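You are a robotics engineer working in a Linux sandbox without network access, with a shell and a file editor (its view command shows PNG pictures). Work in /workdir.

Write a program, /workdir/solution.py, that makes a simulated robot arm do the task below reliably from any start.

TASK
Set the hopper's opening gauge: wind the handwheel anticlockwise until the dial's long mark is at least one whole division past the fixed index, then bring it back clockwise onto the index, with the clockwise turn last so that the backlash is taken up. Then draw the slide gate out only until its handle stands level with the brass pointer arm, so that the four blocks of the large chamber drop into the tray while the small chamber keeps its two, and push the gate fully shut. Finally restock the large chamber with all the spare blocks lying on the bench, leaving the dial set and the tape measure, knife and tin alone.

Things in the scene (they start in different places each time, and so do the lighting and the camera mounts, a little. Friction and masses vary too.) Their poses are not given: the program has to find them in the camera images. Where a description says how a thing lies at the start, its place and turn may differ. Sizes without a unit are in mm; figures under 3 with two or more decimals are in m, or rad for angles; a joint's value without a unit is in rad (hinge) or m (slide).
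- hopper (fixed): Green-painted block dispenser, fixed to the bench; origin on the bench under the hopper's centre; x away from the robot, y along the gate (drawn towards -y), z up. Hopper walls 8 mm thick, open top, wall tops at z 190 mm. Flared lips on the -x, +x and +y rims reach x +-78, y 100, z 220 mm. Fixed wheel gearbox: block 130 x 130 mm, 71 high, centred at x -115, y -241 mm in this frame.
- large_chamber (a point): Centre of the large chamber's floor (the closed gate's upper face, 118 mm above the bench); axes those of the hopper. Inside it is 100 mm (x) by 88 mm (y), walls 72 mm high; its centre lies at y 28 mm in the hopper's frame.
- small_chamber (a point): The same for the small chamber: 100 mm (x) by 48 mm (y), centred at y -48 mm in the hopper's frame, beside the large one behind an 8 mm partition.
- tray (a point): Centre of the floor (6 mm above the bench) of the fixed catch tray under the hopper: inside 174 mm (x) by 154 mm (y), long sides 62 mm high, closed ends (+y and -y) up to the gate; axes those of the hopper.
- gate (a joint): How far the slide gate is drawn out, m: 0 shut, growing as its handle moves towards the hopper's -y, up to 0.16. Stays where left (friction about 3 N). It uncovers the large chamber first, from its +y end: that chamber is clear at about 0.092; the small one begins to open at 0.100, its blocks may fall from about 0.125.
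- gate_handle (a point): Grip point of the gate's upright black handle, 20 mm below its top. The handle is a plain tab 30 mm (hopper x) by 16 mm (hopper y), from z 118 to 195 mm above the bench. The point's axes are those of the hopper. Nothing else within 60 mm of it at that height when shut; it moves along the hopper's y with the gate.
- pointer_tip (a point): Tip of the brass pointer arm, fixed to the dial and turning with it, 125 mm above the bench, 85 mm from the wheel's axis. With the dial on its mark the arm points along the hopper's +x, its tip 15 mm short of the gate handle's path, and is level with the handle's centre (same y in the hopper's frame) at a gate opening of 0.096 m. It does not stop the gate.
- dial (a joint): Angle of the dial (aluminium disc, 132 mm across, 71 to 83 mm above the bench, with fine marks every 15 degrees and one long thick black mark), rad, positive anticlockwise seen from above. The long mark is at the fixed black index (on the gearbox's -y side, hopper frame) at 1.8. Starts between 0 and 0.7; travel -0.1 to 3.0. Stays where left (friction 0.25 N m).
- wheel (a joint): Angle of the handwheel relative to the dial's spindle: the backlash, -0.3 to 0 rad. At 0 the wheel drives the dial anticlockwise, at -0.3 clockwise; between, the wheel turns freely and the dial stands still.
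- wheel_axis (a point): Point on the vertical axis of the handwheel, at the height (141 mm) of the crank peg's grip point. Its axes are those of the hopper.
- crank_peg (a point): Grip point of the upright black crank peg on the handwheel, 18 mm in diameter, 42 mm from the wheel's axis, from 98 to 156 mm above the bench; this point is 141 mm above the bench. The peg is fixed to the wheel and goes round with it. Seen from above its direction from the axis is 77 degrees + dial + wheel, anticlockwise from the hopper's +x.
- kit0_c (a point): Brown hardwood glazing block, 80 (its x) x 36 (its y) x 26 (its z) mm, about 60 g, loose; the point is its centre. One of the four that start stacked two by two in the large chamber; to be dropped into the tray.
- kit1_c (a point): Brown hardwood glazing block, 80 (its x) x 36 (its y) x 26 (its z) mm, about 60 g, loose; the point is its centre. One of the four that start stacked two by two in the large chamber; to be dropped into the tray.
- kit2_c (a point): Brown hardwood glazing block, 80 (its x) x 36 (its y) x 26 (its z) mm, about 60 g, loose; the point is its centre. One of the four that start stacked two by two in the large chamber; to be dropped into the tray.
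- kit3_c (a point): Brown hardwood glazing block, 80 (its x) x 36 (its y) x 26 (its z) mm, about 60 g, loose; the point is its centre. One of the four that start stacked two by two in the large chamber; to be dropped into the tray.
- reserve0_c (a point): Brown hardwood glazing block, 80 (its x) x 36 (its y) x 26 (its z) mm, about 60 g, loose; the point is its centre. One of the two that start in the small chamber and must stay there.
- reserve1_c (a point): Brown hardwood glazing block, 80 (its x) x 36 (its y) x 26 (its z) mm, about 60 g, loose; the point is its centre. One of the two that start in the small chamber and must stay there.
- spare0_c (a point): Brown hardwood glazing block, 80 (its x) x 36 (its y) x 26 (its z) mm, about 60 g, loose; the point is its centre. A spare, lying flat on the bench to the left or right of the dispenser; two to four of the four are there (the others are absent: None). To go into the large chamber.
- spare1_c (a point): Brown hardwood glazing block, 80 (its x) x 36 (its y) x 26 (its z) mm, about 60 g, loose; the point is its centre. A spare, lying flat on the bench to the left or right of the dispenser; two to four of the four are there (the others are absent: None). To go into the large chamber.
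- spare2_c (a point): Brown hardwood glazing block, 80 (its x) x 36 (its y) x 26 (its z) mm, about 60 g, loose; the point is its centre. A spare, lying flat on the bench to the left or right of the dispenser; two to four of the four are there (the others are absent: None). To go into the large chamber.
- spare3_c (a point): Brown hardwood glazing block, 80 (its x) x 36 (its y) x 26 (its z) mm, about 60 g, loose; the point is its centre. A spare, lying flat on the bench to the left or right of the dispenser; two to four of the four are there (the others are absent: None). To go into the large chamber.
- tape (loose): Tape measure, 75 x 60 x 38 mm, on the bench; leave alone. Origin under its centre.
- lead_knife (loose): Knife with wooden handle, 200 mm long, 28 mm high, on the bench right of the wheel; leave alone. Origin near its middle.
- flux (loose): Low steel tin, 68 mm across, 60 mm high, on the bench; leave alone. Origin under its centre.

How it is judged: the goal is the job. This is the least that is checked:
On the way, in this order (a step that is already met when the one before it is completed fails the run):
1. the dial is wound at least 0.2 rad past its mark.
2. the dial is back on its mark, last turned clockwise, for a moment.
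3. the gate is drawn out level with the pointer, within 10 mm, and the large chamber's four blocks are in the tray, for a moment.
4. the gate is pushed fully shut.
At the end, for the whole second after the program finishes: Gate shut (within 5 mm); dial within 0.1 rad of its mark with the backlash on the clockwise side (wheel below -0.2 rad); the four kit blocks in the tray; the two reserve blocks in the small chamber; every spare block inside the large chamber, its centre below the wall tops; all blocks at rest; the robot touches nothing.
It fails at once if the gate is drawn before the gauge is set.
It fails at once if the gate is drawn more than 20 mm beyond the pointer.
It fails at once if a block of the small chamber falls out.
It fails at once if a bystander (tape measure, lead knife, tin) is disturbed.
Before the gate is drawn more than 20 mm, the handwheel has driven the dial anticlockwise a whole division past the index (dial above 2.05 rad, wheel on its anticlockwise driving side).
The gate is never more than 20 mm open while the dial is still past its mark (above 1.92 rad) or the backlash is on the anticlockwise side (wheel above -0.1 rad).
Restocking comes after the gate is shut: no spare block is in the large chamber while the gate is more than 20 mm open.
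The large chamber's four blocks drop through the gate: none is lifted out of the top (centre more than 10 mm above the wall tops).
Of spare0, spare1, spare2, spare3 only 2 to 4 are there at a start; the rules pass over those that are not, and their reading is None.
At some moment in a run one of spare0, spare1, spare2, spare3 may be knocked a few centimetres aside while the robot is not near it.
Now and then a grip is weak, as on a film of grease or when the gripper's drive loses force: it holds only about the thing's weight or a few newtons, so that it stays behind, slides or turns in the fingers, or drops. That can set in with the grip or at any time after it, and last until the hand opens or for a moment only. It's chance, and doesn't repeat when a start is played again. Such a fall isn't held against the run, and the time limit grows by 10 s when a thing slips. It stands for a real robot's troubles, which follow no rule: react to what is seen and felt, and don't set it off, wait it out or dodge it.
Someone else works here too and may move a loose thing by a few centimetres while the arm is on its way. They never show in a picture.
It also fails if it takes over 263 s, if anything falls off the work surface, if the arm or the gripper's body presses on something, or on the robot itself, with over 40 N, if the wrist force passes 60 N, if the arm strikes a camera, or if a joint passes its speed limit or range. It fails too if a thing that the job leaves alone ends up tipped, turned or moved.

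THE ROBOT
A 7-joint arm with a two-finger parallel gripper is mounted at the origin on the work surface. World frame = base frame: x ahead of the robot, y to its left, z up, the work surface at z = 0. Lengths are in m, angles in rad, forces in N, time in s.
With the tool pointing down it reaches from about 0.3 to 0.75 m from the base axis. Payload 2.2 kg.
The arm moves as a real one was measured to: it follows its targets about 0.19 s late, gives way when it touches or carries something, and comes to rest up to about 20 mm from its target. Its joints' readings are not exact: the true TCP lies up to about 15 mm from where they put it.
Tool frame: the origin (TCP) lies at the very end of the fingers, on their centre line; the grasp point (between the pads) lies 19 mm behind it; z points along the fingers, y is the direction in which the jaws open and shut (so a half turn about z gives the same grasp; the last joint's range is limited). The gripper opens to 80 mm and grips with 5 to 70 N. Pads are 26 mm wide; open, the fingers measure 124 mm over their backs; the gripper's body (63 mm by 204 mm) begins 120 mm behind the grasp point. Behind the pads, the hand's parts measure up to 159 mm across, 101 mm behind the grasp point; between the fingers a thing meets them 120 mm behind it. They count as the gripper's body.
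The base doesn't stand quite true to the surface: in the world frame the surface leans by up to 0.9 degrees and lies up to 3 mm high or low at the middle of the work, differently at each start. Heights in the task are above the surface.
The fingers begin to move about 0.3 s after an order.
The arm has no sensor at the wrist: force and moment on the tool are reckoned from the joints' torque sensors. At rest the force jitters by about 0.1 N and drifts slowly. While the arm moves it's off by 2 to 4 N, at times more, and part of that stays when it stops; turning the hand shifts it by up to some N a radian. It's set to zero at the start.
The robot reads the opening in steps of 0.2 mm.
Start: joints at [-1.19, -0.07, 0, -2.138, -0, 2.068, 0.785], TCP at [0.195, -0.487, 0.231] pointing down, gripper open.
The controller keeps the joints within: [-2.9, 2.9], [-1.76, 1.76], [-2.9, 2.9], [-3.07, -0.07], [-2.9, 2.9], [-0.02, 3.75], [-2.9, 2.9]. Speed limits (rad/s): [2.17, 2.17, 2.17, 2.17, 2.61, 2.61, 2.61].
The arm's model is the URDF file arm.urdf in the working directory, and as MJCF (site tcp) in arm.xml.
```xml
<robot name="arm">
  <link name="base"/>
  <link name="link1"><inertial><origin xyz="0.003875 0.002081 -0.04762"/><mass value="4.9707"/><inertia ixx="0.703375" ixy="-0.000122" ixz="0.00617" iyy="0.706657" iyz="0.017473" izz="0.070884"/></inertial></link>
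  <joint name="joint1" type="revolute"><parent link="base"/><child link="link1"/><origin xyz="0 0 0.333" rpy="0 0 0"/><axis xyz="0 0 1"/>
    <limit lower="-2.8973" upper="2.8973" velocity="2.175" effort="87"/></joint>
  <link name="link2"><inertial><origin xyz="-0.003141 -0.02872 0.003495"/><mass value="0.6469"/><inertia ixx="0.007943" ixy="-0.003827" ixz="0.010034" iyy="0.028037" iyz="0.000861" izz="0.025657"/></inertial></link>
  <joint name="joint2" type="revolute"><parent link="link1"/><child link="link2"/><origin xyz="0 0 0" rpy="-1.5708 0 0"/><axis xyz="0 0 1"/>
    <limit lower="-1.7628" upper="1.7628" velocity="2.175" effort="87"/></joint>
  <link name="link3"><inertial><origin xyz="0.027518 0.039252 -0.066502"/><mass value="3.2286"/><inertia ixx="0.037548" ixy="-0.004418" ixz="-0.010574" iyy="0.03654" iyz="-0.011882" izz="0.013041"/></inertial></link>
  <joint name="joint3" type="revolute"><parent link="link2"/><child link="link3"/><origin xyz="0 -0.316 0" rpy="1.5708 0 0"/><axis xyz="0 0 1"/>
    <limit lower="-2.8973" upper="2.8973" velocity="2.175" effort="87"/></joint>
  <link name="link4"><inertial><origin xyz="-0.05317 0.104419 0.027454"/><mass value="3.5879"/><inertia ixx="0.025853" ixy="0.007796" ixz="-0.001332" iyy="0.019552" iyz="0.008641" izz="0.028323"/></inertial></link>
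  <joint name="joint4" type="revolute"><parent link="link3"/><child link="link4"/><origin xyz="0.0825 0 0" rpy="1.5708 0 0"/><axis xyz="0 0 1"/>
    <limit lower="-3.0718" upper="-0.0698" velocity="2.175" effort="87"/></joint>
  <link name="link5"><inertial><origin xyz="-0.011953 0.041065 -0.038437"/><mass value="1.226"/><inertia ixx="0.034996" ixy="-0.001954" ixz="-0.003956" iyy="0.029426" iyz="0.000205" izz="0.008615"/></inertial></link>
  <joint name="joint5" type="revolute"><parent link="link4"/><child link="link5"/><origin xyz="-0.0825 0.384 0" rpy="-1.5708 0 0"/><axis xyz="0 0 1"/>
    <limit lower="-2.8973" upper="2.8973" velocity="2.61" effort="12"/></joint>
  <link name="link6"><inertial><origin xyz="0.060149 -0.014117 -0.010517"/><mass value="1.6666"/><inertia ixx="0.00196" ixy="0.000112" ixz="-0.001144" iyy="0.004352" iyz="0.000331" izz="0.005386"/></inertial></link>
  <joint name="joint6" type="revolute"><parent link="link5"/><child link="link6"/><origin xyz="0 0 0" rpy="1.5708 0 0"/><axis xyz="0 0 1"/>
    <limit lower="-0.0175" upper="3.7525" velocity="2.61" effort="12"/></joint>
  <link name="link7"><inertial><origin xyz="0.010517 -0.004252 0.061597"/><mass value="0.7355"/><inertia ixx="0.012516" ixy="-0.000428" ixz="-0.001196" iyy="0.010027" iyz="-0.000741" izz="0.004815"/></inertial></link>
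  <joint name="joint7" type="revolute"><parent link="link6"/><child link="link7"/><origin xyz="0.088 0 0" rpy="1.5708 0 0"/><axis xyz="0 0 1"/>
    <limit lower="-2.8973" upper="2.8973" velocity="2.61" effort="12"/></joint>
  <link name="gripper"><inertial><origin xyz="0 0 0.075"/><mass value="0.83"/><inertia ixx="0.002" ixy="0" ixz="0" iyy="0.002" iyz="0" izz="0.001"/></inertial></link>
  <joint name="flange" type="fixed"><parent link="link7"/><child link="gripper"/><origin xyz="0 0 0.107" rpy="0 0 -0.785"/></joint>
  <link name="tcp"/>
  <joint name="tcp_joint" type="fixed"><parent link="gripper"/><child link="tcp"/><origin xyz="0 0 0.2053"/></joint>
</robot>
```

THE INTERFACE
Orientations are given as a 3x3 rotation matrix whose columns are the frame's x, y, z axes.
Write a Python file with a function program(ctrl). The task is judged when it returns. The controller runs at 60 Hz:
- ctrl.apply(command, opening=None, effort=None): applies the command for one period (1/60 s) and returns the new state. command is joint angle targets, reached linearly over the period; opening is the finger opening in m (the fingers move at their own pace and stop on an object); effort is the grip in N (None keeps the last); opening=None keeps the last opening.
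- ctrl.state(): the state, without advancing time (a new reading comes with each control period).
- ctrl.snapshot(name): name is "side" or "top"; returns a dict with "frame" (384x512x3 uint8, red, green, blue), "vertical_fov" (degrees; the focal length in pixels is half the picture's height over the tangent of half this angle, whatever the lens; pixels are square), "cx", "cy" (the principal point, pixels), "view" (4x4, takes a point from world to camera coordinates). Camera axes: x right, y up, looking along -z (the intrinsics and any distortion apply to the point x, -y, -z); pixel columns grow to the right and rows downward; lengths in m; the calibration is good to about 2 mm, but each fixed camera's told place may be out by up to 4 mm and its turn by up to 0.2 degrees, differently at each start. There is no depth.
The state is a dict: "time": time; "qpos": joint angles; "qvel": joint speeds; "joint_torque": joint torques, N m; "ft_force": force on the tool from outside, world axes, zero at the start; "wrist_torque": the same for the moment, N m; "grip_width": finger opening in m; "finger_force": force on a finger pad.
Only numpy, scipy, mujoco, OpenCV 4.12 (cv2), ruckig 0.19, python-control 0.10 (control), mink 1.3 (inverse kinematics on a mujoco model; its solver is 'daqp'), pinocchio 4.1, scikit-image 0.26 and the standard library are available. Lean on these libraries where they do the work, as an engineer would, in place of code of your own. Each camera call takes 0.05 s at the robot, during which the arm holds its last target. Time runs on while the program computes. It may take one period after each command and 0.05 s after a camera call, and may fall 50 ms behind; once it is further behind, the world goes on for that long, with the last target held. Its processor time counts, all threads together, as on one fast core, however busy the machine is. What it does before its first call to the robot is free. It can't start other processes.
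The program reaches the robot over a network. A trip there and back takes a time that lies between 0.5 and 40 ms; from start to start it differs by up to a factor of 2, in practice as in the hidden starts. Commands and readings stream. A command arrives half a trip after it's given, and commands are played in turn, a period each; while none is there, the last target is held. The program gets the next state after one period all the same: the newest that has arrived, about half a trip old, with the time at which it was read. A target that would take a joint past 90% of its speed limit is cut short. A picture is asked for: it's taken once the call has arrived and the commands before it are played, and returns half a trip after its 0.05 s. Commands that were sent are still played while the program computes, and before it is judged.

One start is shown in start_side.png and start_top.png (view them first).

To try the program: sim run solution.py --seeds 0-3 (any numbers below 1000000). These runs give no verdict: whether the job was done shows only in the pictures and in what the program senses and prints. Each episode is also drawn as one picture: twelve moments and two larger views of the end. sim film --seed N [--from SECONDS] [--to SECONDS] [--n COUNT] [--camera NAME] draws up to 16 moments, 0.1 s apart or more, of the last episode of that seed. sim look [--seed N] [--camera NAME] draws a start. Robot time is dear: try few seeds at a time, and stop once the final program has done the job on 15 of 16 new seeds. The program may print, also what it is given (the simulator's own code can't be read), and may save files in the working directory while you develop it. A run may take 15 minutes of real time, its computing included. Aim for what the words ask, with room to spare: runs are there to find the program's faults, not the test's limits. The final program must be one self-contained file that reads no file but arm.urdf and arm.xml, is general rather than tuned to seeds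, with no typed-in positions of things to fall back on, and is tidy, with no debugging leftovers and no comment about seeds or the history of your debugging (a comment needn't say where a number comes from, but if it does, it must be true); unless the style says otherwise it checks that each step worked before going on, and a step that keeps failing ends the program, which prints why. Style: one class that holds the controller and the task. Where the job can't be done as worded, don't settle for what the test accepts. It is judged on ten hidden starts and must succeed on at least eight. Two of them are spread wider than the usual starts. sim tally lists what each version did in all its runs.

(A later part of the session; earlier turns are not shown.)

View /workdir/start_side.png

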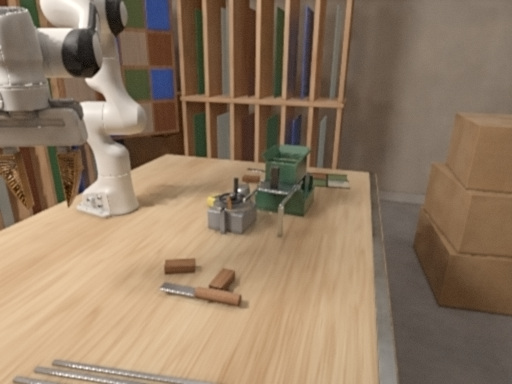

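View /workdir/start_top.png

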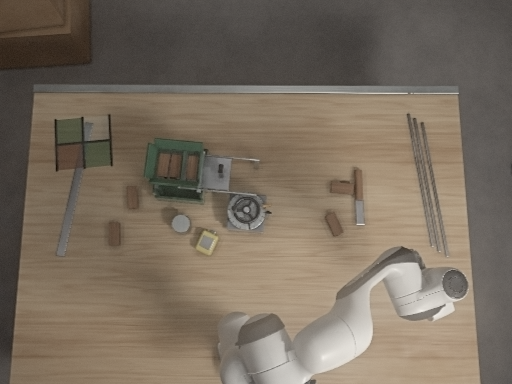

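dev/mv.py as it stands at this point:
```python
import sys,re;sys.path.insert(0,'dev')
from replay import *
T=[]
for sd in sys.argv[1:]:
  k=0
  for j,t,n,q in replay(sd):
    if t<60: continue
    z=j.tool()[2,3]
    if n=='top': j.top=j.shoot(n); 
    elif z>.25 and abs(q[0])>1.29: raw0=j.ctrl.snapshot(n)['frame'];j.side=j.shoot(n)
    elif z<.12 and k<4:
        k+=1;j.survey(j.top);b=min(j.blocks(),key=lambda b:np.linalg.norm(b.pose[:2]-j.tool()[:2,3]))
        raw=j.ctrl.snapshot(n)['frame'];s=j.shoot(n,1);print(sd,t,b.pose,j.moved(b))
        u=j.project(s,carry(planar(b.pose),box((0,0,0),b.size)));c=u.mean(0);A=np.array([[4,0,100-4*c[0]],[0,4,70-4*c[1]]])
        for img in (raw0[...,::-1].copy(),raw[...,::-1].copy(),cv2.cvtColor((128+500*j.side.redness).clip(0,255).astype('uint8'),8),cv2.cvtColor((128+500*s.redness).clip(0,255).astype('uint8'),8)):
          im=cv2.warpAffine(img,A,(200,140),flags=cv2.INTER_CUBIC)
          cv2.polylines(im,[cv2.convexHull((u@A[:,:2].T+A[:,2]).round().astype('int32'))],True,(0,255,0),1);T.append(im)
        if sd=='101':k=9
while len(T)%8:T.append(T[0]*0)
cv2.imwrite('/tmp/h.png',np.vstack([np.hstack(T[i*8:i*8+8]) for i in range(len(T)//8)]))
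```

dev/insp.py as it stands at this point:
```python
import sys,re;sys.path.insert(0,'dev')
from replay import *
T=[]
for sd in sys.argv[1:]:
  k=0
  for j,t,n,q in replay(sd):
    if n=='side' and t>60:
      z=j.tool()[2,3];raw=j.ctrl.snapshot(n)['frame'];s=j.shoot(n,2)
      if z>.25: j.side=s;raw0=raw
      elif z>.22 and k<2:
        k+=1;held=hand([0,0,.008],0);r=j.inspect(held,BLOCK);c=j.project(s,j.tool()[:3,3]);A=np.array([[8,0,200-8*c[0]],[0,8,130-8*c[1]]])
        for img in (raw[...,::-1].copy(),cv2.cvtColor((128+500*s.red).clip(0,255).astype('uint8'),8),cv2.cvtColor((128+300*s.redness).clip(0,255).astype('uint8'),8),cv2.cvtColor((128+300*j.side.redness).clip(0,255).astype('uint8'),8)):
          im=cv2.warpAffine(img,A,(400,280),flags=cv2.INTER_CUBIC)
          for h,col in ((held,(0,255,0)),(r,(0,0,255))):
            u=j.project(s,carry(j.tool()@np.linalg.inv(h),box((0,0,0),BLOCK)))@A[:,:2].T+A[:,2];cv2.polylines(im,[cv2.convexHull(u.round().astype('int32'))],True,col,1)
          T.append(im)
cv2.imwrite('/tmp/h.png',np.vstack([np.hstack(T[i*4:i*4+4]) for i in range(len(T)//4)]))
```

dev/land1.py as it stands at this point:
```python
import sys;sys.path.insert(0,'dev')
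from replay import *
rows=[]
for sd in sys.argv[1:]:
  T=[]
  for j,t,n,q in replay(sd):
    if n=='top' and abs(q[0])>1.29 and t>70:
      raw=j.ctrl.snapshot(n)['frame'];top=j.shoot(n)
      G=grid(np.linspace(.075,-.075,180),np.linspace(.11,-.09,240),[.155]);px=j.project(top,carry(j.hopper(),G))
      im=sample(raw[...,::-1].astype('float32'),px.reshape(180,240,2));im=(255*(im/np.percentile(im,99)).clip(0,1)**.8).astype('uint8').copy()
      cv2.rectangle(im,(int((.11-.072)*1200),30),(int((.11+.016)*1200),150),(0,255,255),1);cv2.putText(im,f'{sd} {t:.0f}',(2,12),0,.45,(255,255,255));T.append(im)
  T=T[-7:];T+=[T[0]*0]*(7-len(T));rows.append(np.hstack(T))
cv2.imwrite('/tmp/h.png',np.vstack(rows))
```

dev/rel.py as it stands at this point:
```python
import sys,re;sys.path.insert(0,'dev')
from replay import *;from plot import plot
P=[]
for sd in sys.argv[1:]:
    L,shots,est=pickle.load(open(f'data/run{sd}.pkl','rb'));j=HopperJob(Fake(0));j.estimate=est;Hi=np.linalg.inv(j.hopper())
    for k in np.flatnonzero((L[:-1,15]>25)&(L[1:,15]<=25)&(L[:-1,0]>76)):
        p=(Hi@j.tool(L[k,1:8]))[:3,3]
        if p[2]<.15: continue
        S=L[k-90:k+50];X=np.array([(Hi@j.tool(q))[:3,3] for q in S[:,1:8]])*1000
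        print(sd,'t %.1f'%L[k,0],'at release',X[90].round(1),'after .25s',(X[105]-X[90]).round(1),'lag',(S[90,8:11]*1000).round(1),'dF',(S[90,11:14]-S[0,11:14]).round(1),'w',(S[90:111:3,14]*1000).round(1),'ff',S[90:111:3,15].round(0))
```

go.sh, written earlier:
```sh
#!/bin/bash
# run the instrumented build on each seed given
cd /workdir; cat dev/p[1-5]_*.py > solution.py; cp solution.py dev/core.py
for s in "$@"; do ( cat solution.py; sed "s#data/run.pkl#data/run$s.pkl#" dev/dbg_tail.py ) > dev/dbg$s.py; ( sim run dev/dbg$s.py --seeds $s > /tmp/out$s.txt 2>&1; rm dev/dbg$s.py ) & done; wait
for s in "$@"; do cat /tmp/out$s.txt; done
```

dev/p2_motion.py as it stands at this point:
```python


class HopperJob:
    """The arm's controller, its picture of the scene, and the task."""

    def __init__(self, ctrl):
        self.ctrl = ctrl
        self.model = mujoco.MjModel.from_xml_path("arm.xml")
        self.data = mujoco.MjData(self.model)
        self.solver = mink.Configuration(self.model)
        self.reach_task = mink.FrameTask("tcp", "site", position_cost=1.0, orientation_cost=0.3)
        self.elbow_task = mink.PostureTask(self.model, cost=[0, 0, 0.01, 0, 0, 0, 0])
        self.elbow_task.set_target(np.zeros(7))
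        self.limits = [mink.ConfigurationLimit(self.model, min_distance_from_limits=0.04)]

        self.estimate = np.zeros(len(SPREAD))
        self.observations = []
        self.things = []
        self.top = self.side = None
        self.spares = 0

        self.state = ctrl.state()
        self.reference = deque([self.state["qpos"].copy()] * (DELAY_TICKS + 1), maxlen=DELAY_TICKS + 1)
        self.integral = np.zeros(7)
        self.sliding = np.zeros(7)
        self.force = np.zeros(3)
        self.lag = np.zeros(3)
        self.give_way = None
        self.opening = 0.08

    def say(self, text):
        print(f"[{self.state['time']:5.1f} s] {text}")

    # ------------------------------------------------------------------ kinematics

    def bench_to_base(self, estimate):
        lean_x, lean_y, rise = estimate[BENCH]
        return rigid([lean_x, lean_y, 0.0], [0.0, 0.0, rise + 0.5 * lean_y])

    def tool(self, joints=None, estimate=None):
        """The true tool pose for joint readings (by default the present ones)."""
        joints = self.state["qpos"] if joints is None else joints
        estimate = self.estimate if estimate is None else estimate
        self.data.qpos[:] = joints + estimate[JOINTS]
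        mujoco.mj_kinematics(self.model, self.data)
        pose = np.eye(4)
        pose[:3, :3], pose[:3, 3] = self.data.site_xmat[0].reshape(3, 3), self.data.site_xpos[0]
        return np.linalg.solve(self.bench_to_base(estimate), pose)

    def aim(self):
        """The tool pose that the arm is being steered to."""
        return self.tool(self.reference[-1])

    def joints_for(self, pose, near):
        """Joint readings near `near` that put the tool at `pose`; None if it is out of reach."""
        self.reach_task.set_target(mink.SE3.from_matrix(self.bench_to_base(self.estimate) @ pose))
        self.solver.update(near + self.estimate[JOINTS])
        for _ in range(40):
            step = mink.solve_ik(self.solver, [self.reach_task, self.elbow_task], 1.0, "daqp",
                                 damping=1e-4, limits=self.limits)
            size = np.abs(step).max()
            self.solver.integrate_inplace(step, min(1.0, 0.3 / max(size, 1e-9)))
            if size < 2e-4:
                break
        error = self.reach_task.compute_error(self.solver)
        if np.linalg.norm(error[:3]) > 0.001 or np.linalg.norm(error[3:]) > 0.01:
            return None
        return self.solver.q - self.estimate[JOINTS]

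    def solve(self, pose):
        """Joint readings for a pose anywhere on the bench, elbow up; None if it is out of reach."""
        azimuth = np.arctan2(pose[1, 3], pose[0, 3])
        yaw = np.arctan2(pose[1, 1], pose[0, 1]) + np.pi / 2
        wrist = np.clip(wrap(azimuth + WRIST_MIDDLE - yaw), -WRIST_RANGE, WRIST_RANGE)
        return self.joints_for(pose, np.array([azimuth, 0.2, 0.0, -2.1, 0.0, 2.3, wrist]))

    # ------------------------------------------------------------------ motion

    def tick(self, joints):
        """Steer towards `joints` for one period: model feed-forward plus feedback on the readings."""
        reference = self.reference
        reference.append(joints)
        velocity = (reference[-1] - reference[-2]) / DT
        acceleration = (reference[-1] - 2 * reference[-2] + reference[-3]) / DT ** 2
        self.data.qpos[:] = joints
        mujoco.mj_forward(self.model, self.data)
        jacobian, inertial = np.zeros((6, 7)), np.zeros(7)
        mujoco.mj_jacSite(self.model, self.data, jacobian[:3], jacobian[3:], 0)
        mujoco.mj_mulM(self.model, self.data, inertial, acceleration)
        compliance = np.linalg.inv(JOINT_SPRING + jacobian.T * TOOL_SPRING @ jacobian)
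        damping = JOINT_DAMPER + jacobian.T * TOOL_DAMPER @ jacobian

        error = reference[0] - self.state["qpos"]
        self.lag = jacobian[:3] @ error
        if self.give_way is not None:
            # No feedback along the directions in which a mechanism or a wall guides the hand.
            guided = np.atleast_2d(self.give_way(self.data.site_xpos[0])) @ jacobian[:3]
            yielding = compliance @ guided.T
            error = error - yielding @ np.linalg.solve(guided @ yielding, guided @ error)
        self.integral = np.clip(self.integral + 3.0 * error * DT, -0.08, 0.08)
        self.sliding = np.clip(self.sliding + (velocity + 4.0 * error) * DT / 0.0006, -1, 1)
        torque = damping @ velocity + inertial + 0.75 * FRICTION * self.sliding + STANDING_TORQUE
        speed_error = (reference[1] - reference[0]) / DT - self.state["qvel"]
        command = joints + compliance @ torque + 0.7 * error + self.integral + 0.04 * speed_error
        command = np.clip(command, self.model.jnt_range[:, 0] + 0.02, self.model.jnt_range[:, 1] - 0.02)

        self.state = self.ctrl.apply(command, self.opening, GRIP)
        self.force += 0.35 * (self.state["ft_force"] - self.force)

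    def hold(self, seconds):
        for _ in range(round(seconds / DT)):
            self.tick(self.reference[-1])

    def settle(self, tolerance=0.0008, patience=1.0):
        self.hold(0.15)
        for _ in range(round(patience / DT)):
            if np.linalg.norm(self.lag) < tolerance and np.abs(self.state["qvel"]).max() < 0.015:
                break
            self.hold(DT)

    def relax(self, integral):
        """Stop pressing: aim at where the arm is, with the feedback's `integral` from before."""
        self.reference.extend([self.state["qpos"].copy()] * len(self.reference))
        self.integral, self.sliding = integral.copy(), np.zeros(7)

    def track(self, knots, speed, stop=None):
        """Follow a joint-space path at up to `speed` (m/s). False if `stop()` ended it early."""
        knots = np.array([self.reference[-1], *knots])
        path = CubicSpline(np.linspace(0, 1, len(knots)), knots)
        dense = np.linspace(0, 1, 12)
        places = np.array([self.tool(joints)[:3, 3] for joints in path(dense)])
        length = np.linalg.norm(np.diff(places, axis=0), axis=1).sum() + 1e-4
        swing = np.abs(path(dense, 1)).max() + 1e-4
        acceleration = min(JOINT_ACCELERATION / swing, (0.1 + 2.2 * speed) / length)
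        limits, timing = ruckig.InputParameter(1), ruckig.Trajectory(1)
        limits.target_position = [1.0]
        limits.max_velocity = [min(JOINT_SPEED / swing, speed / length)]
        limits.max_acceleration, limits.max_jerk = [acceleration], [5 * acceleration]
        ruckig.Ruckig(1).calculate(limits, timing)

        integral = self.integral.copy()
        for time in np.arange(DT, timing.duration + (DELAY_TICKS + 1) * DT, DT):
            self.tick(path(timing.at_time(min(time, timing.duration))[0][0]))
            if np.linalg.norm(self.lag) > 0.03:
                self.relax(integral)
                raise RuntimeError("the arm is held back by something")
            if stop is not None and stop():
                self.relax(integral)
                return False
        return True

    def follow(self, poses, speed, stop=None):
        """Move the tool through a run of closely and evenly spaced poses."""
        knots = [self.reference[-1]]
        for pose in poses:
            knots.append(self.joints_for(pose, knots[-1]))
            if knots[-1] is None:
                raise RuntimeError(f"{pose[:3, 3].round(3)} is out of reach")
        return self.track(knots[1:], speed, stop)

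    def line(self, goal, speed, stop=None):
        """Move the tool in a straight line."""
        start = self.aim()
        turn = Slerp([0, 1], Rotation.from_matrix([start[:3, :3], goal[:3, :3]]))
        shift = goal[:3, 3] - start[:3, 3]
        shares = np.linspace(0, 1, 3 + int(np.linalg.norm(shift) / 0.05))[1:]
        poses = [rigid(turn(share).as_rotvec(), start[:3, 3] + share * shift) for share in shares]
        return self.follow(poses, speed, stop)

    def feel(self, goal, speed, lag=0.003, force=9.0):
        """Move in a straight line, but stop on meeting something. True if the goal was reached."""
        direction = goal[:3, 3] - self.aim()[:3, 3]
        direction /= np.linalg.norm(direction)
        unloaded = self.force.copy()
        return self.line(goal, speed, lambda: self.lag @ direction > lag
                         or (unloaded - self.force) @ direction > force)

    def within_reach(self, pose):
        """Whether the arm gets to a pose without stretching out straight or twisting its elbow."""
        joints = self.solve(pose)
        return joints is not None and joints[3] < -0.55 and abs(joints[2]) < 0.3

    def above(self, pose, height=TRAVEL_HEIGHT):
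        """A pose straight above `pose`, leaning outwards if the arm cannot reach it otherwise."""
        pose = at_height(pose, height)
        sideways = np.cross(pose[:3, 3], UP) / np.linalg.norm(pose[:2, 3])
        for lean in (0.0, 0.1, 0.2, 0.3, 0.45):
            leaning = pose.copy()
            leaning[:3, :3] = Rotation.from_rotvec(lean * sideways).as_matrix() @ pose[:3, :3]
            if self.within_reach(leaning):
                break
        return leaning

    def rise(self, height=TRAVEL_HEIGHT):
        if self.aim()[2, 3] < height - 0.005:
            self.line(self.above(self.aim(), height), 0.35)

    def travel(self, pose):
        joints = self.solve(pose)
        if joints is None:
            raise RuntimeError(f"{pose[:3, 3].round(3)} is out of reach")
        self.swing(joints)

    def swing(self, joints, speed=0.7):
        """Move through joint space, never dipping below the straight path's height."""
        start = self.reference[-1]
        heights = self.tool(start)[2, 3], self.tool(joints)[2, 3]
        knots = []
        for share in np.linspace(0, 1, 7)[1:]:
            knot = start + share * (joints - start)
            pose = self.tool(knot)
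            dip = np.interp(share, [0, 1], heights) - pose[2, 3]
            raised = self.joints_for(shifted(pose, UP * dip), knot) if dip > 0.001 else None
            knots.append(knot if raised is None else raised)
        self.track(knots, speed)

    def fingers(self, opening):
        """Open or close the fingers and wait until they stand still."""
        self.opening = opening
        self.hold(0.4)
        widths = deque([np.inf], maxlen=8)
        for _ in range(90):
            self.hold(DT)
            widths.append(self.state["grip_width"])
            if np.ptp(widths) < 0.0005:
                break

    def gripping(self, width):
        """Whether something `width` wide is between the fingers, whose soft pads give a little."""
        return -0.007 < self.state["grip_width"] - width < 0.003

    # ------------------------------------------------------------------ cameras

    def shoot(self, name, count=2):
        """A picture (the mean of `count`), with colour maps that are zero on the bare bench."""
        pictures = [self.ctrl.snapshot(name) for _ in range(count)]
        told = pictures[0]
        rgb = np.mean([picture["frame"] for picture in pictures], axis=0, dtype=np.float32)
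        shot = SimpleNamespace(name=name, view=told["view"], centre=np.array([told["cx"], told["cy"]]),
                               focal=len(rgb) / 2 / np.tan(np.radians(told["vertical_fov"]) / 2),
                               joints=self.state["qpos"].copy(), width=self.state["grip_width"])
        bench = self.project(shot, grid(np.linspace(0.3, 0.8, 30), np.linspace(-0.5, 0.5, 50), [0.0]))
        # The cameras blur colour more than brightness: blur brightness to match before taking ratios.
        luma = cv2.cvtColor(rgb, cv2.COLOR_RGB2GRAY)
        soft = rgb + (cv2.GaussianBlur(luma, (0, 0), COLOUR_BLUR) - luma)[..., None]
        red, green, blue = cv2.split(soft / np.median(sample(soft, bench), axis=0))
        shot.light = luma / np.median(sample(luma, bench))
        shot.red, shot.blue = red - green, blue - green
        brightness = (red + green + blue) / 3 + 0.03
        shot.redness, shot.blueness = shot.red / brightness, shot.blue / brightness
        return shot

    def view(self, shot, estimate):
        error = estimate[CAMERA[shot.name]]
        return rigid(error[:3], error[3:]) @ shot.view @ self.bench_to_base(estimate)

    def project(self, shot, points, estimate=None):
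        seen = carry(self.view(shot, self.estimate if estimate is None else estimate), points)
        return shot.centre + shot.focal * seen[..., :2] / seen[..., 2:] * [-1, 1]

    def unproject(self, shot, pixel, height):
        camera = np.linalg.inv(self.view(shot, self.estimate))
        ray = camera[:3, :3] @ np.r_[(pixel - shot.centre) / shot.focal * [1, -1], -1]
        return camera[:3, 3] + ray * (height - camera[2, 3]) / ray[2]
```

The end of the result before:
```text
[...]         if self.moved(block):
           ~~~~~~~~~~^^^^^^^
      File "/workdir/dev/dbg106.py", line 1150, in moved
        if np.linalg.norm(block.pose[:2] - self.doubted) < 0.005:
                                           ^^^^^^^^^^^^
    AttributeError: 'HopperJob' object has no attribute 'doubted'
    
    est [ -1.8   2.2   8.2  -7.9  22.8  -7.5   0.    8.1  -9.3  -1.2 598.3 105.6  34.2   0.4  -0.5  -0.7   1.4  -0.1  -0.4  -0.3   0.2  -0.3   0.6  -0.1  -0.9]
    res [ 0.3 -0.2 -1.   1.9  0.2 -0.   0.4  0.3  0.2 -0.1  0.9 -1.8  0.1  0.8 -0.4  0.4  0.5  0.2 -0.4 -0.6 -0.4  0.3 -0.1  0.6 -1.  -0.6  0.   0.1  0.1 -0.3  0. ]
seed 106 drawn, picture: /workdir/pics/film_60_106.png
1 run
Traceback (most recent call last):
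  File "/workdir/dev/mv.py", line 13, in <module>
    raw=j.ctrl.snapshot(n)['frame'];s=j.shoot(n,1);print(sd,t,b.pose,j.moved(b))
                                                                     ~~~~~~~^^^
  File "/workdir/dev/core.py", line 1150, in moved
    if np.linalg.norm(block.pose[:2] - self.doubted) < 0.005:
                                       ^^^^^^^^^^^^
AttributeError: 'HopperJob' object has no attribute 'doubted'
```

```bash
cd /workdir && sed -i 's/^        self.spares = 0$/        self.spares = 0\n        self.doubted = np.zeros(2)/' dev/p2_motion.py && cat dev/p[1-5]_*.py > dev/core.py && python dev/mv.py 101 100 && python dev/insp.py 100 102 && python -m pyflakes dev/core.py 2>&1 | head; grep -n doubted dev/p*.py
```

```text
100 78.6167 [0.43  0.474 0.612] False
100 95.1333 [0.495 0.403 0.281] False
100 114.6417 [ 0.37  -0.35   2.974] False
100 135.025 [ 0.626 -0.327  1.48 ] False
dev/p2_motion.py:21:        self.doubted = np.zeros(2)
dev/p5_task.py:343:        if np.linalg.norm(block.pose[:2] - self.doubted) < 0.005:
dev/p5_task.py:353:        self.doubted = block.pose[:2]
```

```bash
cd /workdir && dev/go.sh 101 104 106 | grep -v '^    est\|^    res' ; python dev/land1.py 101 104 106
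```

View /tmp/h.png

```text
seed 101: ran (114.07 s, 1.16 s of it while the program computed)
  peaks (forces smoothed over 0.04 s; joint_speed as a share of its limit): {'wrist_N': 11.49, 'joint_speed': 0.57}; upsets: ['spare0 knocked at 28.5 s']
  printed:
    [ 39.9 s] hopper at [0.601 0.118 0.074], 2 spares
    [ 39.9 s] dial at 0.093, wheel at -0.12
    [ 54.8 s] wheel wound to [2.328 1.474]
    [ 57.9 s] dial at 1.830, wheel at -0.31
    [ 68.0 s] gate drawn 95.2 mm, pointer at 93.5 mm
    [ 76.4 s] gate 0.0 mm open, large chamber 0% covered
    [ 76.4 s] 2 of 2 spares on the bench
    [ 76.4 s] taking the block at [0.552 0.372 1.886]
    [ 89.3 s]   in hand [ 0.4  0.  -1.9] 0.03
    [ 94.9 s] 1 of 2 spares on the bench
    [ 94.9 s] taking the block at [ 0.575 -0.363 -0.008]
    [106.9 s]   in hand [ 2.5  0.  -0.8] 0.02
    [112.5 s] 0 of 2 spares on the bench
    [112.5 s] done
seed 101 drawn, picture: /workdir/pics/film_61_101.png
1 run
seed 104: ran (148.51 s, 1.59 s of it while the program computed)
  peaks (forces smoothed over 0.04 s; joint_speed as a share of its limit): {'wrist_N': 11.55, 'joint_speed': 0.58}; upsets: ['spare0 knocked at 27.2 s']
  printed:
    [ 40.0 s] hopper at [ 0.615  0.199 -0.078], 4 spares
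    [ 40.0 s] dial at 0.695, wheel at -0.23
    [ 55.5 s] wheel wound to [2.326 1.473]
    [ 58.6 s] dial at 1.827, wheel at -0.35
    [ 68.5 s] gate drawn 94.5 mm, pointer at 93.7 mm
    [ 76.8 s] gate 0.0 mm open, large chamber 0% covered
    [ 76.8 s] 4 of 4 spares on the bench
    [ 76.8 s] taking the block at [0.366 0.393 1.113]
    [ 88.5 s]   in hand [ 2.4  0.  -4.6] 0.09
    [ 93.6 s] 3 of 4 spares on the bench
    [ 93.6 s] taking the block at [0.529 0.44  1.32 ]
    [106.4 s]   in hand [-0.9  0.  -3.4] 0.06
    [112.0 s] 2 of 4 spares on the bench
    [112.0 s] taking the block at [ 0.517 -0.392  0.027]
    [124.2 s]   in hand [ 2.1  0.  -5.1] 0.09
    [129.8 s] 1 of 4 spares on the bench
    [129.8 s] taking the block at [ 0.408 -0.284  2.733]
    [141.3 s]   in hand [ 1.9  0.  -4.5] 0.06
    [146.9 s] 0 of 4 spares on the bench
    [146.9 s] done
seed 104 drawn, picture: /workdir/pics/film_62_104.png
1 run
seed 106: ran (147.73 s, 1.62 s of it while the program computed)
  peaks (forces smoothed over 0.04 s; joint_speed as a share of its limit): {'wrist_N': 11.77, 'joint_speed': 0.58}; upsets: ['spare1 knocked at 42.2 s']
  printed:
    [ 39.5 s] hopper at [0.598 0.106 0.034], 4 spares
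    [ 39.5 s] dial at 0.284, wheel at -0.16
    [ 54.2 s] wheel wound to [2.327 1.475]
    [ 57.4 s] dial at 1.807, wheel at -0.32
    [ 67.4 s] gate drawn 95.5 mm, pointer at 95.4 mm
    [ 75.9 s] gate 0.0 mm open, large chamber 0% covered
    [ 75.9 s] 4 of 4 spares on the bench
    [ 75.9 s] taking the block at [0.445 0.267 0.145]
    [ 87.1 s]   in hand [ 2.   0.  -2.4] -0.01
    [ 92.2 s] 3 of 4 spares on the bench
    [ 92.2 s] taking the block at [0.515 0.362 0.531]
    [103.6 s]   in hand [-2.   0.  -4.5] 0.02
    [109.1 s] 2 of 4 spares on the bench
    [109.1 s] taking the block at [ 0.597 -0.34   2.092]
    [120.8 s]   in hand [-3.1  0.  -1.8] -0.01
    [126.4 s] 1 of 4 spares on the bench
    [126.4 s] taking the block at [ 0.526 -0.281  0.501]
    [140.5 s]   in hand [ 1.3  0.  -2.1] 0.06
    [146.1 s] 0 of 4 spares on the bench
    [146.1 s] done
seed 106 drawn, picture: /workdir/pics/film_63_106.png
1 run
```

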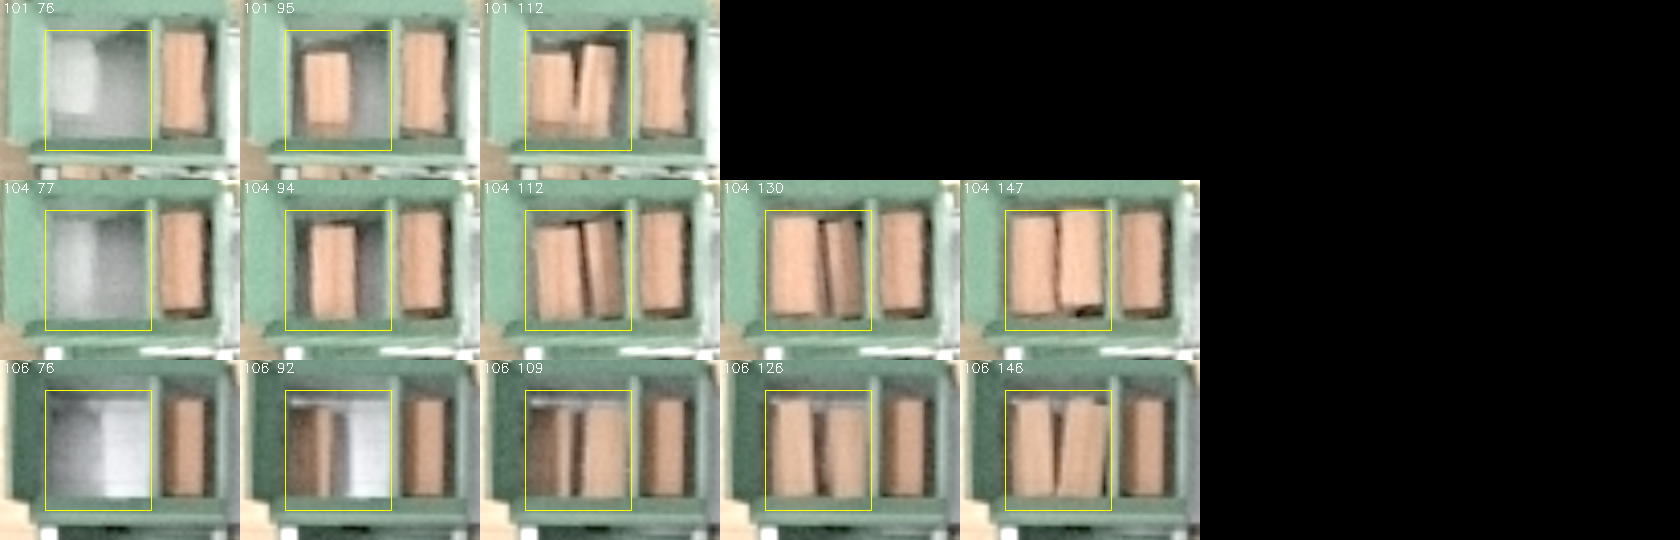

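```bash
cd /workdir && python dev/rel.py 101 104 106; sim film --seed 104 --from 89.4 --to 90.9 --n 16 --camera side; sim film --help
```

```text
101 t 91.5 at release [  0.1  50.3 192.4] after .25s [0.2 0.  0.2] lag [-0.1 -0.3 -0.4] dF [-0.7  0.8  1.9] w [33.8 35.7 38.9 40.2 40.8 41.  41. ] ff [35.  4.  0.  0.  0.  0.  0.]
101 t 109.1 at release [  0.4   6.6 192. ] after .25s [0.3 0.  1. ] lag [-0.4 -0.6  0. ] dF [ 0.3  0.7 -1.7] w [33.8 35.5 38.9 40.2 40.8 41.  41. ] ff [35.  4.  0.  0.  0.  0.  0.]
104 t 90.7 at release [  0.1  50.2 191.9] after .25s [ 1.3 -0.3  1.1] lag [-0.1 -0.2  0.1] dF [-0.7 -2.9 -0.9] w [33.8 35.7 38.9 40.2 40.8 41.  41. ] ff [35.  4.  0.  0.  0.  0.  0.]
104 t 108.5 at release [  1.6   6.4 192.4] after .25s [-0.4  1.1  0.6] lag [-1.6 -0.1 -0.4] dF [-1.6  0.1 -1.1] w [33.8 35.5 38.9 40.2 40.8 41.  41. ] ff [35.  4.  0.  0.  0.  0.  0.]
104 t 126.3 at release [ -0.1  50.5 191.8] after .25s [0.9 0.4 1. ] lag [ 0.1 -0.5  0.2] dF [-0.7  0.8 -1.3] w [33.8 35.7 38.9 40.2 40.8 41.  41. ] ff [35.  4.  0.  0.  0.  0.  0.]
104 t 143.4 at release [  1.5   6.5 192.4] after .25s [-0.1  0.5  0.7] lag [-1.5 -0.3 -0.4] dF [ 1.2 -0.9 -0.2] w [33.8 35.5 38.9 40.2 40.8 41.  41. ] ff [35.  4.  0.  0.  0.  0.  0.]
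106 t 89.2 at release [  0.1  50.6 192.5] after .25s [0.2 0.  0.2] lag [-0.1 -0.6 -0.5] dF [ 1.6 -1.3  0.2] w [33.8 36.1 39.1 40.4 40.8 41.  41. ] ff [35.  0.  0.  0.  0.  0.  0.]
106 t 105.7 at release [  0.6   6.  192.1] after .25s [0.2 0.  0.9] lag [-0.6 -0.  -0. ] dF [-0.5 -0.9 -1.9] w [33.1 35.5 38.7 40.2 40.8 41.  41. ] ff [35.  5.  0.  0.  0.  0.  0.]
106 t 123.0 at release [  0.2  50.1 192.5] after .25s [0.4 0.1 0.3] lag [-0.2 -0.1 -0.5] dF [-1.6  0.3  0.9] w [33.3 35.7 38.9 40.2 40.8 41.  41. ] ff [35.  4.  0.  0.  0.  0.  0.]
106 t 142.7 at release [  0.3   5.6 198.6] after .25s [0.1 0.4 0.7] lag [-0.3  0.5  0.2] dF [-0.4  0.7 -1.7] w [33.3 35.5 38.9 40.2 40.8 41.  41. ] ff [35.  5.  0.  0.  0.  0.  0.]
picture: /workdir/pics/part_2_104.png
usage: sim film [-h] [--seed SEED] [--from START] [--to STOP] [--n N]
                [--camera CAMERA]

options:
  -h, --help       show this help message and exit
  --seed SEED
  --from START
  --to STOP
  --n N
  --camera CAMERA
```

```bash
cd /workdir && sim film --seed 104 --from 90.5 --to 91.3 --n 9 --camera top; sim film --seed 104 --camera xx 2>&1 | tail -2
```

View /workdir/pics/part_2_104.png

```text
picture: /workdir/pics/part_3_104.png
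refused: cameras: side, top
```

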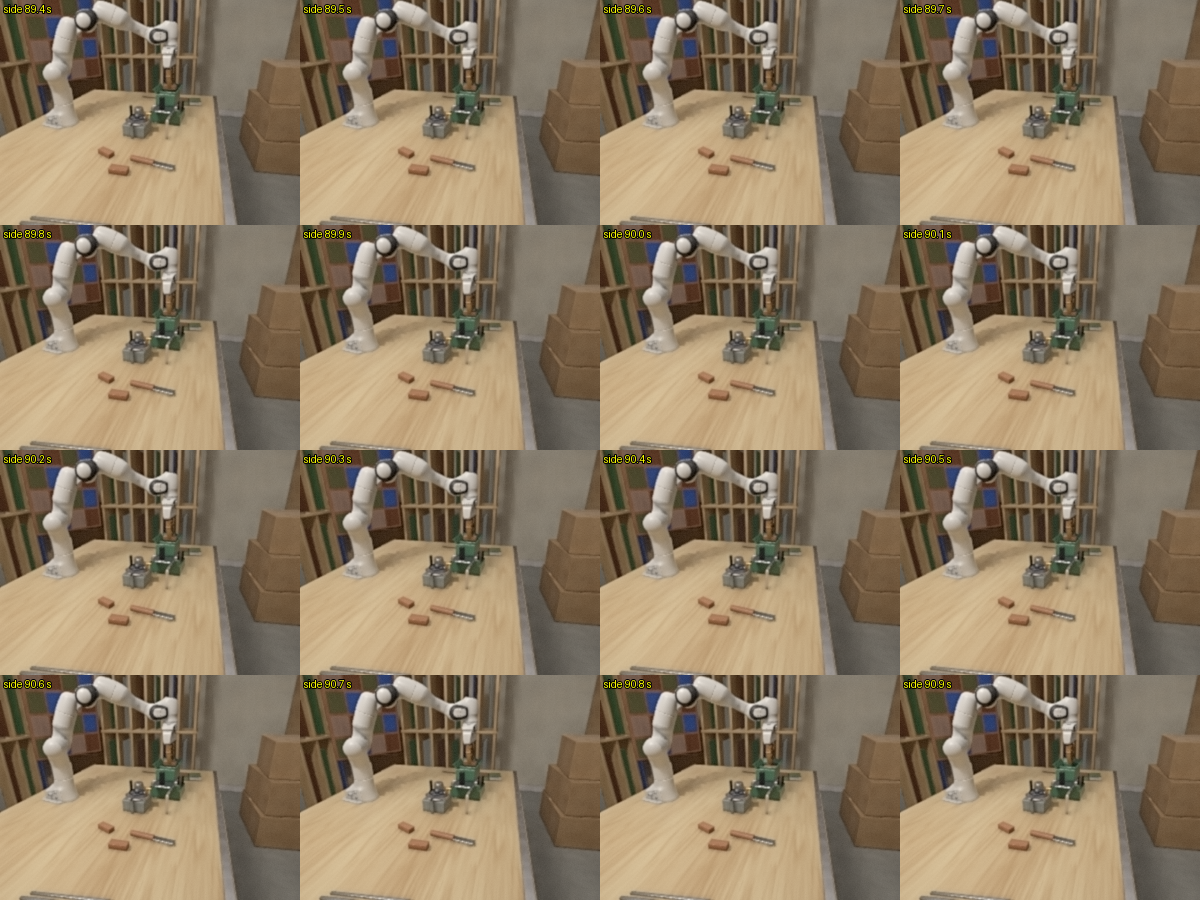

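```bash
cd /workdir && cat > /tmp/drop.py <<'E'
import mujoco,numpy as np
from scipy.spatial.transform import Rotation as R
rng=np.random.default_rng(0)
def model(dt,tc,dr,mu,cone):
    return mujoco.MjModel.from_xml_string(f'''<mujoco><option timestep="{dt}" cone="{cone}" impratio="{10 if cone=='elliptic' else 1}" integrator="implicitfast"/><default><geom type="box" solref="{tc} {dr}" friction="{mu}" solimp=".95 .99 .001"/></default><worldbody>
<geom pos="0 -.03 .114" size=".06 .11 .004"/><geom pos="0 .076 .154" size=".058 .004 .036"/><geom pos="0 -.02 .154" size=".058 .004 .036"/><geom pos=".054 0 .154" size=".004 .08 .036"/><geom pos="-.054 0 .154" size=".004 .08 .036"/>
<body><freejoint/><geom size=".04 .018 .013" mass=".06"/></body></worldbody></mujoco>''')
def drop(m,y,z,roll):
    d=mujoco.MjData(m);r=R.from_rotvec([roll+rng.normal()*.02,rng.normal()*.04,rng.normal()*.02])
    d.qpos[:3]=rng.normal()*.002,y+rng.normal()*.001,z;d.qpos[3:]=r.as_quat(scalar_first=True)
    mujoco.mj_step(m,d,int(.8/m.opt.timestep));return (.054-d.qpos[1])*1000,d.qpos[2]
for dt,tc,dr in((.002,.004,1),(.002,.01,1),(.001,.004,.5),(.002,.008,.4),(.002,.008,.25),(1/480,.005,1)):
  for mu,cone in((.3,'elliptic'),(.7,'elliptic')):
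    m=model(dt,tc,dr,mu,cone);o=[]
    for y,z,roll in((.05,.197,0),(.0485,.197,.12),(.048,.19,.2),(.0464,.166,.38),(.05,.197,-.08)):
        a=np.array([drop(m,y,z,roll) for _ in range(40)]);o.append('%5.1f/%5.1f e%d'%(a[:,0].mean(),np.percentile(a[:,0],90),(a[:,1]>.133).sum()))
    print(round(dt,4),tc,dr,mu,' | '.join(o))
E
python /tmp/drop.py
```

```text
0.002 0.004 1 0.3   4.7/  8.2 e0 |   5.1/  7.6 e0 |   4.6/  6.2 e0 |   3.3/  5.4 e0 |   6.2/  8.2 e0
0.002 0.004 1 0.7   3.8/  5.3 e0 |   3.8/  5.7 e0 |   2.6/  4.8 e0 |   2.1/  3.9 e0 |   4.9/  6.8 e0
0.002 0.01 1 0.3   4.2/  5.5 e0 |   5.3/  6.4 e0 |   5.5/  6.8 e0 |   4.0/  5.7 e0 |   4.5/  5.5 e0
0.002 0.01 1 0.7   4.2/  5.7 e0 |   4.3/  5.5 e0 |   3.5/  4.9 e0 |   1.7/  2.6 e0 |   4.7/  5.7 e0
0.001 0.004 0.5 0.3   3.9/  5.8 e0 |   6.9/ 10.5 e0 |   6.1/  7.8 e0 |   3.6/  5.8 e0 |   2.4/  3.9 e0
0.001 0.004 0.5 0.7   3.6/  5.3 e0 |   4.7/  7.7 e0 |   2.9/  4.2 e0 |   1.7/  3.3 e0 |   4.3/  7.8 e0
0.002 0.008 0.4 0.3   4.3/  7.3 e0 |  10.9/ 18.1 e0 |   8.2/ 12.8 e0 |   4.1/  6.4 e0 |   7.1/ 11.9 e0
0.002 0.008 0.4 0.7   4.4/  6.4 e0 |   6.6/ 11.5 e0 |   4.9/  8.1 e0 |   2.2/  4.7 e0 |   4.6/  7.0 e0
0.002 0.008 0.25 0.3   7.9/ 15.0 e3 |  14.9/ 30.1 e13 |  13.2/ 24.6 e5 |   8.2/ 15.4 e0 |  15.7/ 29.9 e6
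0.002 0.008 0.25 0.7   7.3/ 12.9 e1 |  -4.4/ 30.8 e6 |  13.8/ 25.9 e3 |   7.8/ 12.2 e0 |  12.5/ 27.6 e1
0.0021 0.005 1 0.3   4.0/  5.3 e0 |   3.8/  6.2 e0 |   4.8/  6.2 e0 |   3.6/  5.2 e0 |   4.8/  6.0 e0
0.0021 0.005 1 0.7   3.7/  5.3 e0 |   3.6/  5.4 e0 |   2.6/  4.2 e0 |   1.6/  2.6 e0 |   5.6/  8.4 e0
```

```bash
cd /workdir && cat > /tmp/drop4.py <<'E'
import mujoco,numpy as np
from scipy.spatial.transform import Rotation as R
rng=np.random.default_rng(0)
def model(tc,dr,mu):
    return mujoco.MjModel.from_xml_string(f'''<mujoco><option timestep="0.002" cone="elliptic" impratio="10" integrator="implicitfast"/><default><geom type="box" solref="{tc} {dr}" friction="{mu}" solimp=".95 .99 .001"/></default><worldbody>
<geom pos="0 -.03 .098" size=".06 .11 .02"/><geom pos="0 .092 .154" size=".058 .02 .036"/><geom pos="0 -.036 .154" size=".058 .02 .036"/><geom pos=".07 0 .154" size=".02 .1 .036"/><geom pos="-.07 0 .154" size=".02 .1 .036"/>
'''+''.join(f'<body pos="{1+i} 0 0"><freejoint/><geom size=".04 .018 .013" mass=".06"/></body>' for i in range(4))+'</worldbody></mujoco>')
def run(m,first=None,halves=(1,-1,1,-1)):
    d=mujoco.MjData(m);touch=0
    for i,h in enumerate(halves):
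        r=R.from_rotvec([rng.normal()*.02,rng.normal()*.04,rng.normal()*.02]);z=.197
        while 1:
            d.qpos[7*i:7*i+3]=rng.normal()*.003,.028+.022*h+rng.normal()*.001,z;d.qpos[7*i+3:7*i+7]=r.as_quat(scalar_first=True);d.qvel[6*i:6*i+6]=0
            if i==0 and first is not None: d.qpos[1:3]=.054-first,.132
            mujoco.mj_forward(m,d)
            if any(5+i in c.geom and min(c.geom)>=5 for c in d.contact): z+=.002
            else: break
        mujoco.mj_step(m,d,400)
    return d.qpos[2::7].max()*1000
for tc,dr,mu in((.008,.3,.4),(.008,.3,.7),(.005,1,.4),(.005,1,.8)):
    m=model(tc,dr,mu)
    for first in (None,.003,.012,.018,.026):
        a=np.array([run(m,first) for _ in range(60)]);print(tc,dr,mu,first,np.percentile(a,[10,50,90,100]).round(),(a>190).sum(),(a>183).sum())
E
python /tmp/drop4.py
```

```text
0.008 0.3 0.4 None [157. 157. 162. 183.] 0 0
0.008 0.3 0.4 0.003 [157. 157. 162. 183.] 0 0
0.008 0.3 0.4 0.012 [157. 162. 167. 172.] 0 0
0.008 0.3 0.4 0.018 [167. 167. 167. 177.] 0 0
0.008 0.3 0.4 0.026 [ 166.  167.  183. 6951.] 3 4
0.008 0.3 0.7 None [157. 157. 167. 178.] 0 0
0.008 0.3 0.7 0.003 [157. 157. 162. 174.] 0 0
0.008 0.3 0.7 0.012 [157. 157. 167. 183.] 0 0
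0.008 0.3 0.7 0.018 [167. 167. 181. 193.] 1 2
0.008 0.3 0.7 0.026 [167. 183. 183. 203.] 3 6
0.005 1 0.4 None [157. 157. 157. 157.] 0 0
0.005 1 0.4 0.003 [157. 157. 157. 157.] 0 0
0.005 1 0.4 0.012 [157. 157. 167. 167.] 0 0
0.005 1 0.4 0.018 [167. 167. 181. 182.] 0 0
0.005 1 0.4 0.026 [182. 183. 183. 183.] 0 4
0.005 1 0.8 None [157. 157. 157. 157.] 0 0
0.005 1 0.8 0.003 [157. 157. 157. 157.] 0 0
0.005 1 0.8 0.012 [157. 157. 167. 179.] 0 0
0.005 1 0.8 0.018 [167. 181. 183. 184.] 0 4
0.005 1 0.8 0.026 [182. 183. 183. 187.] 0 8
```

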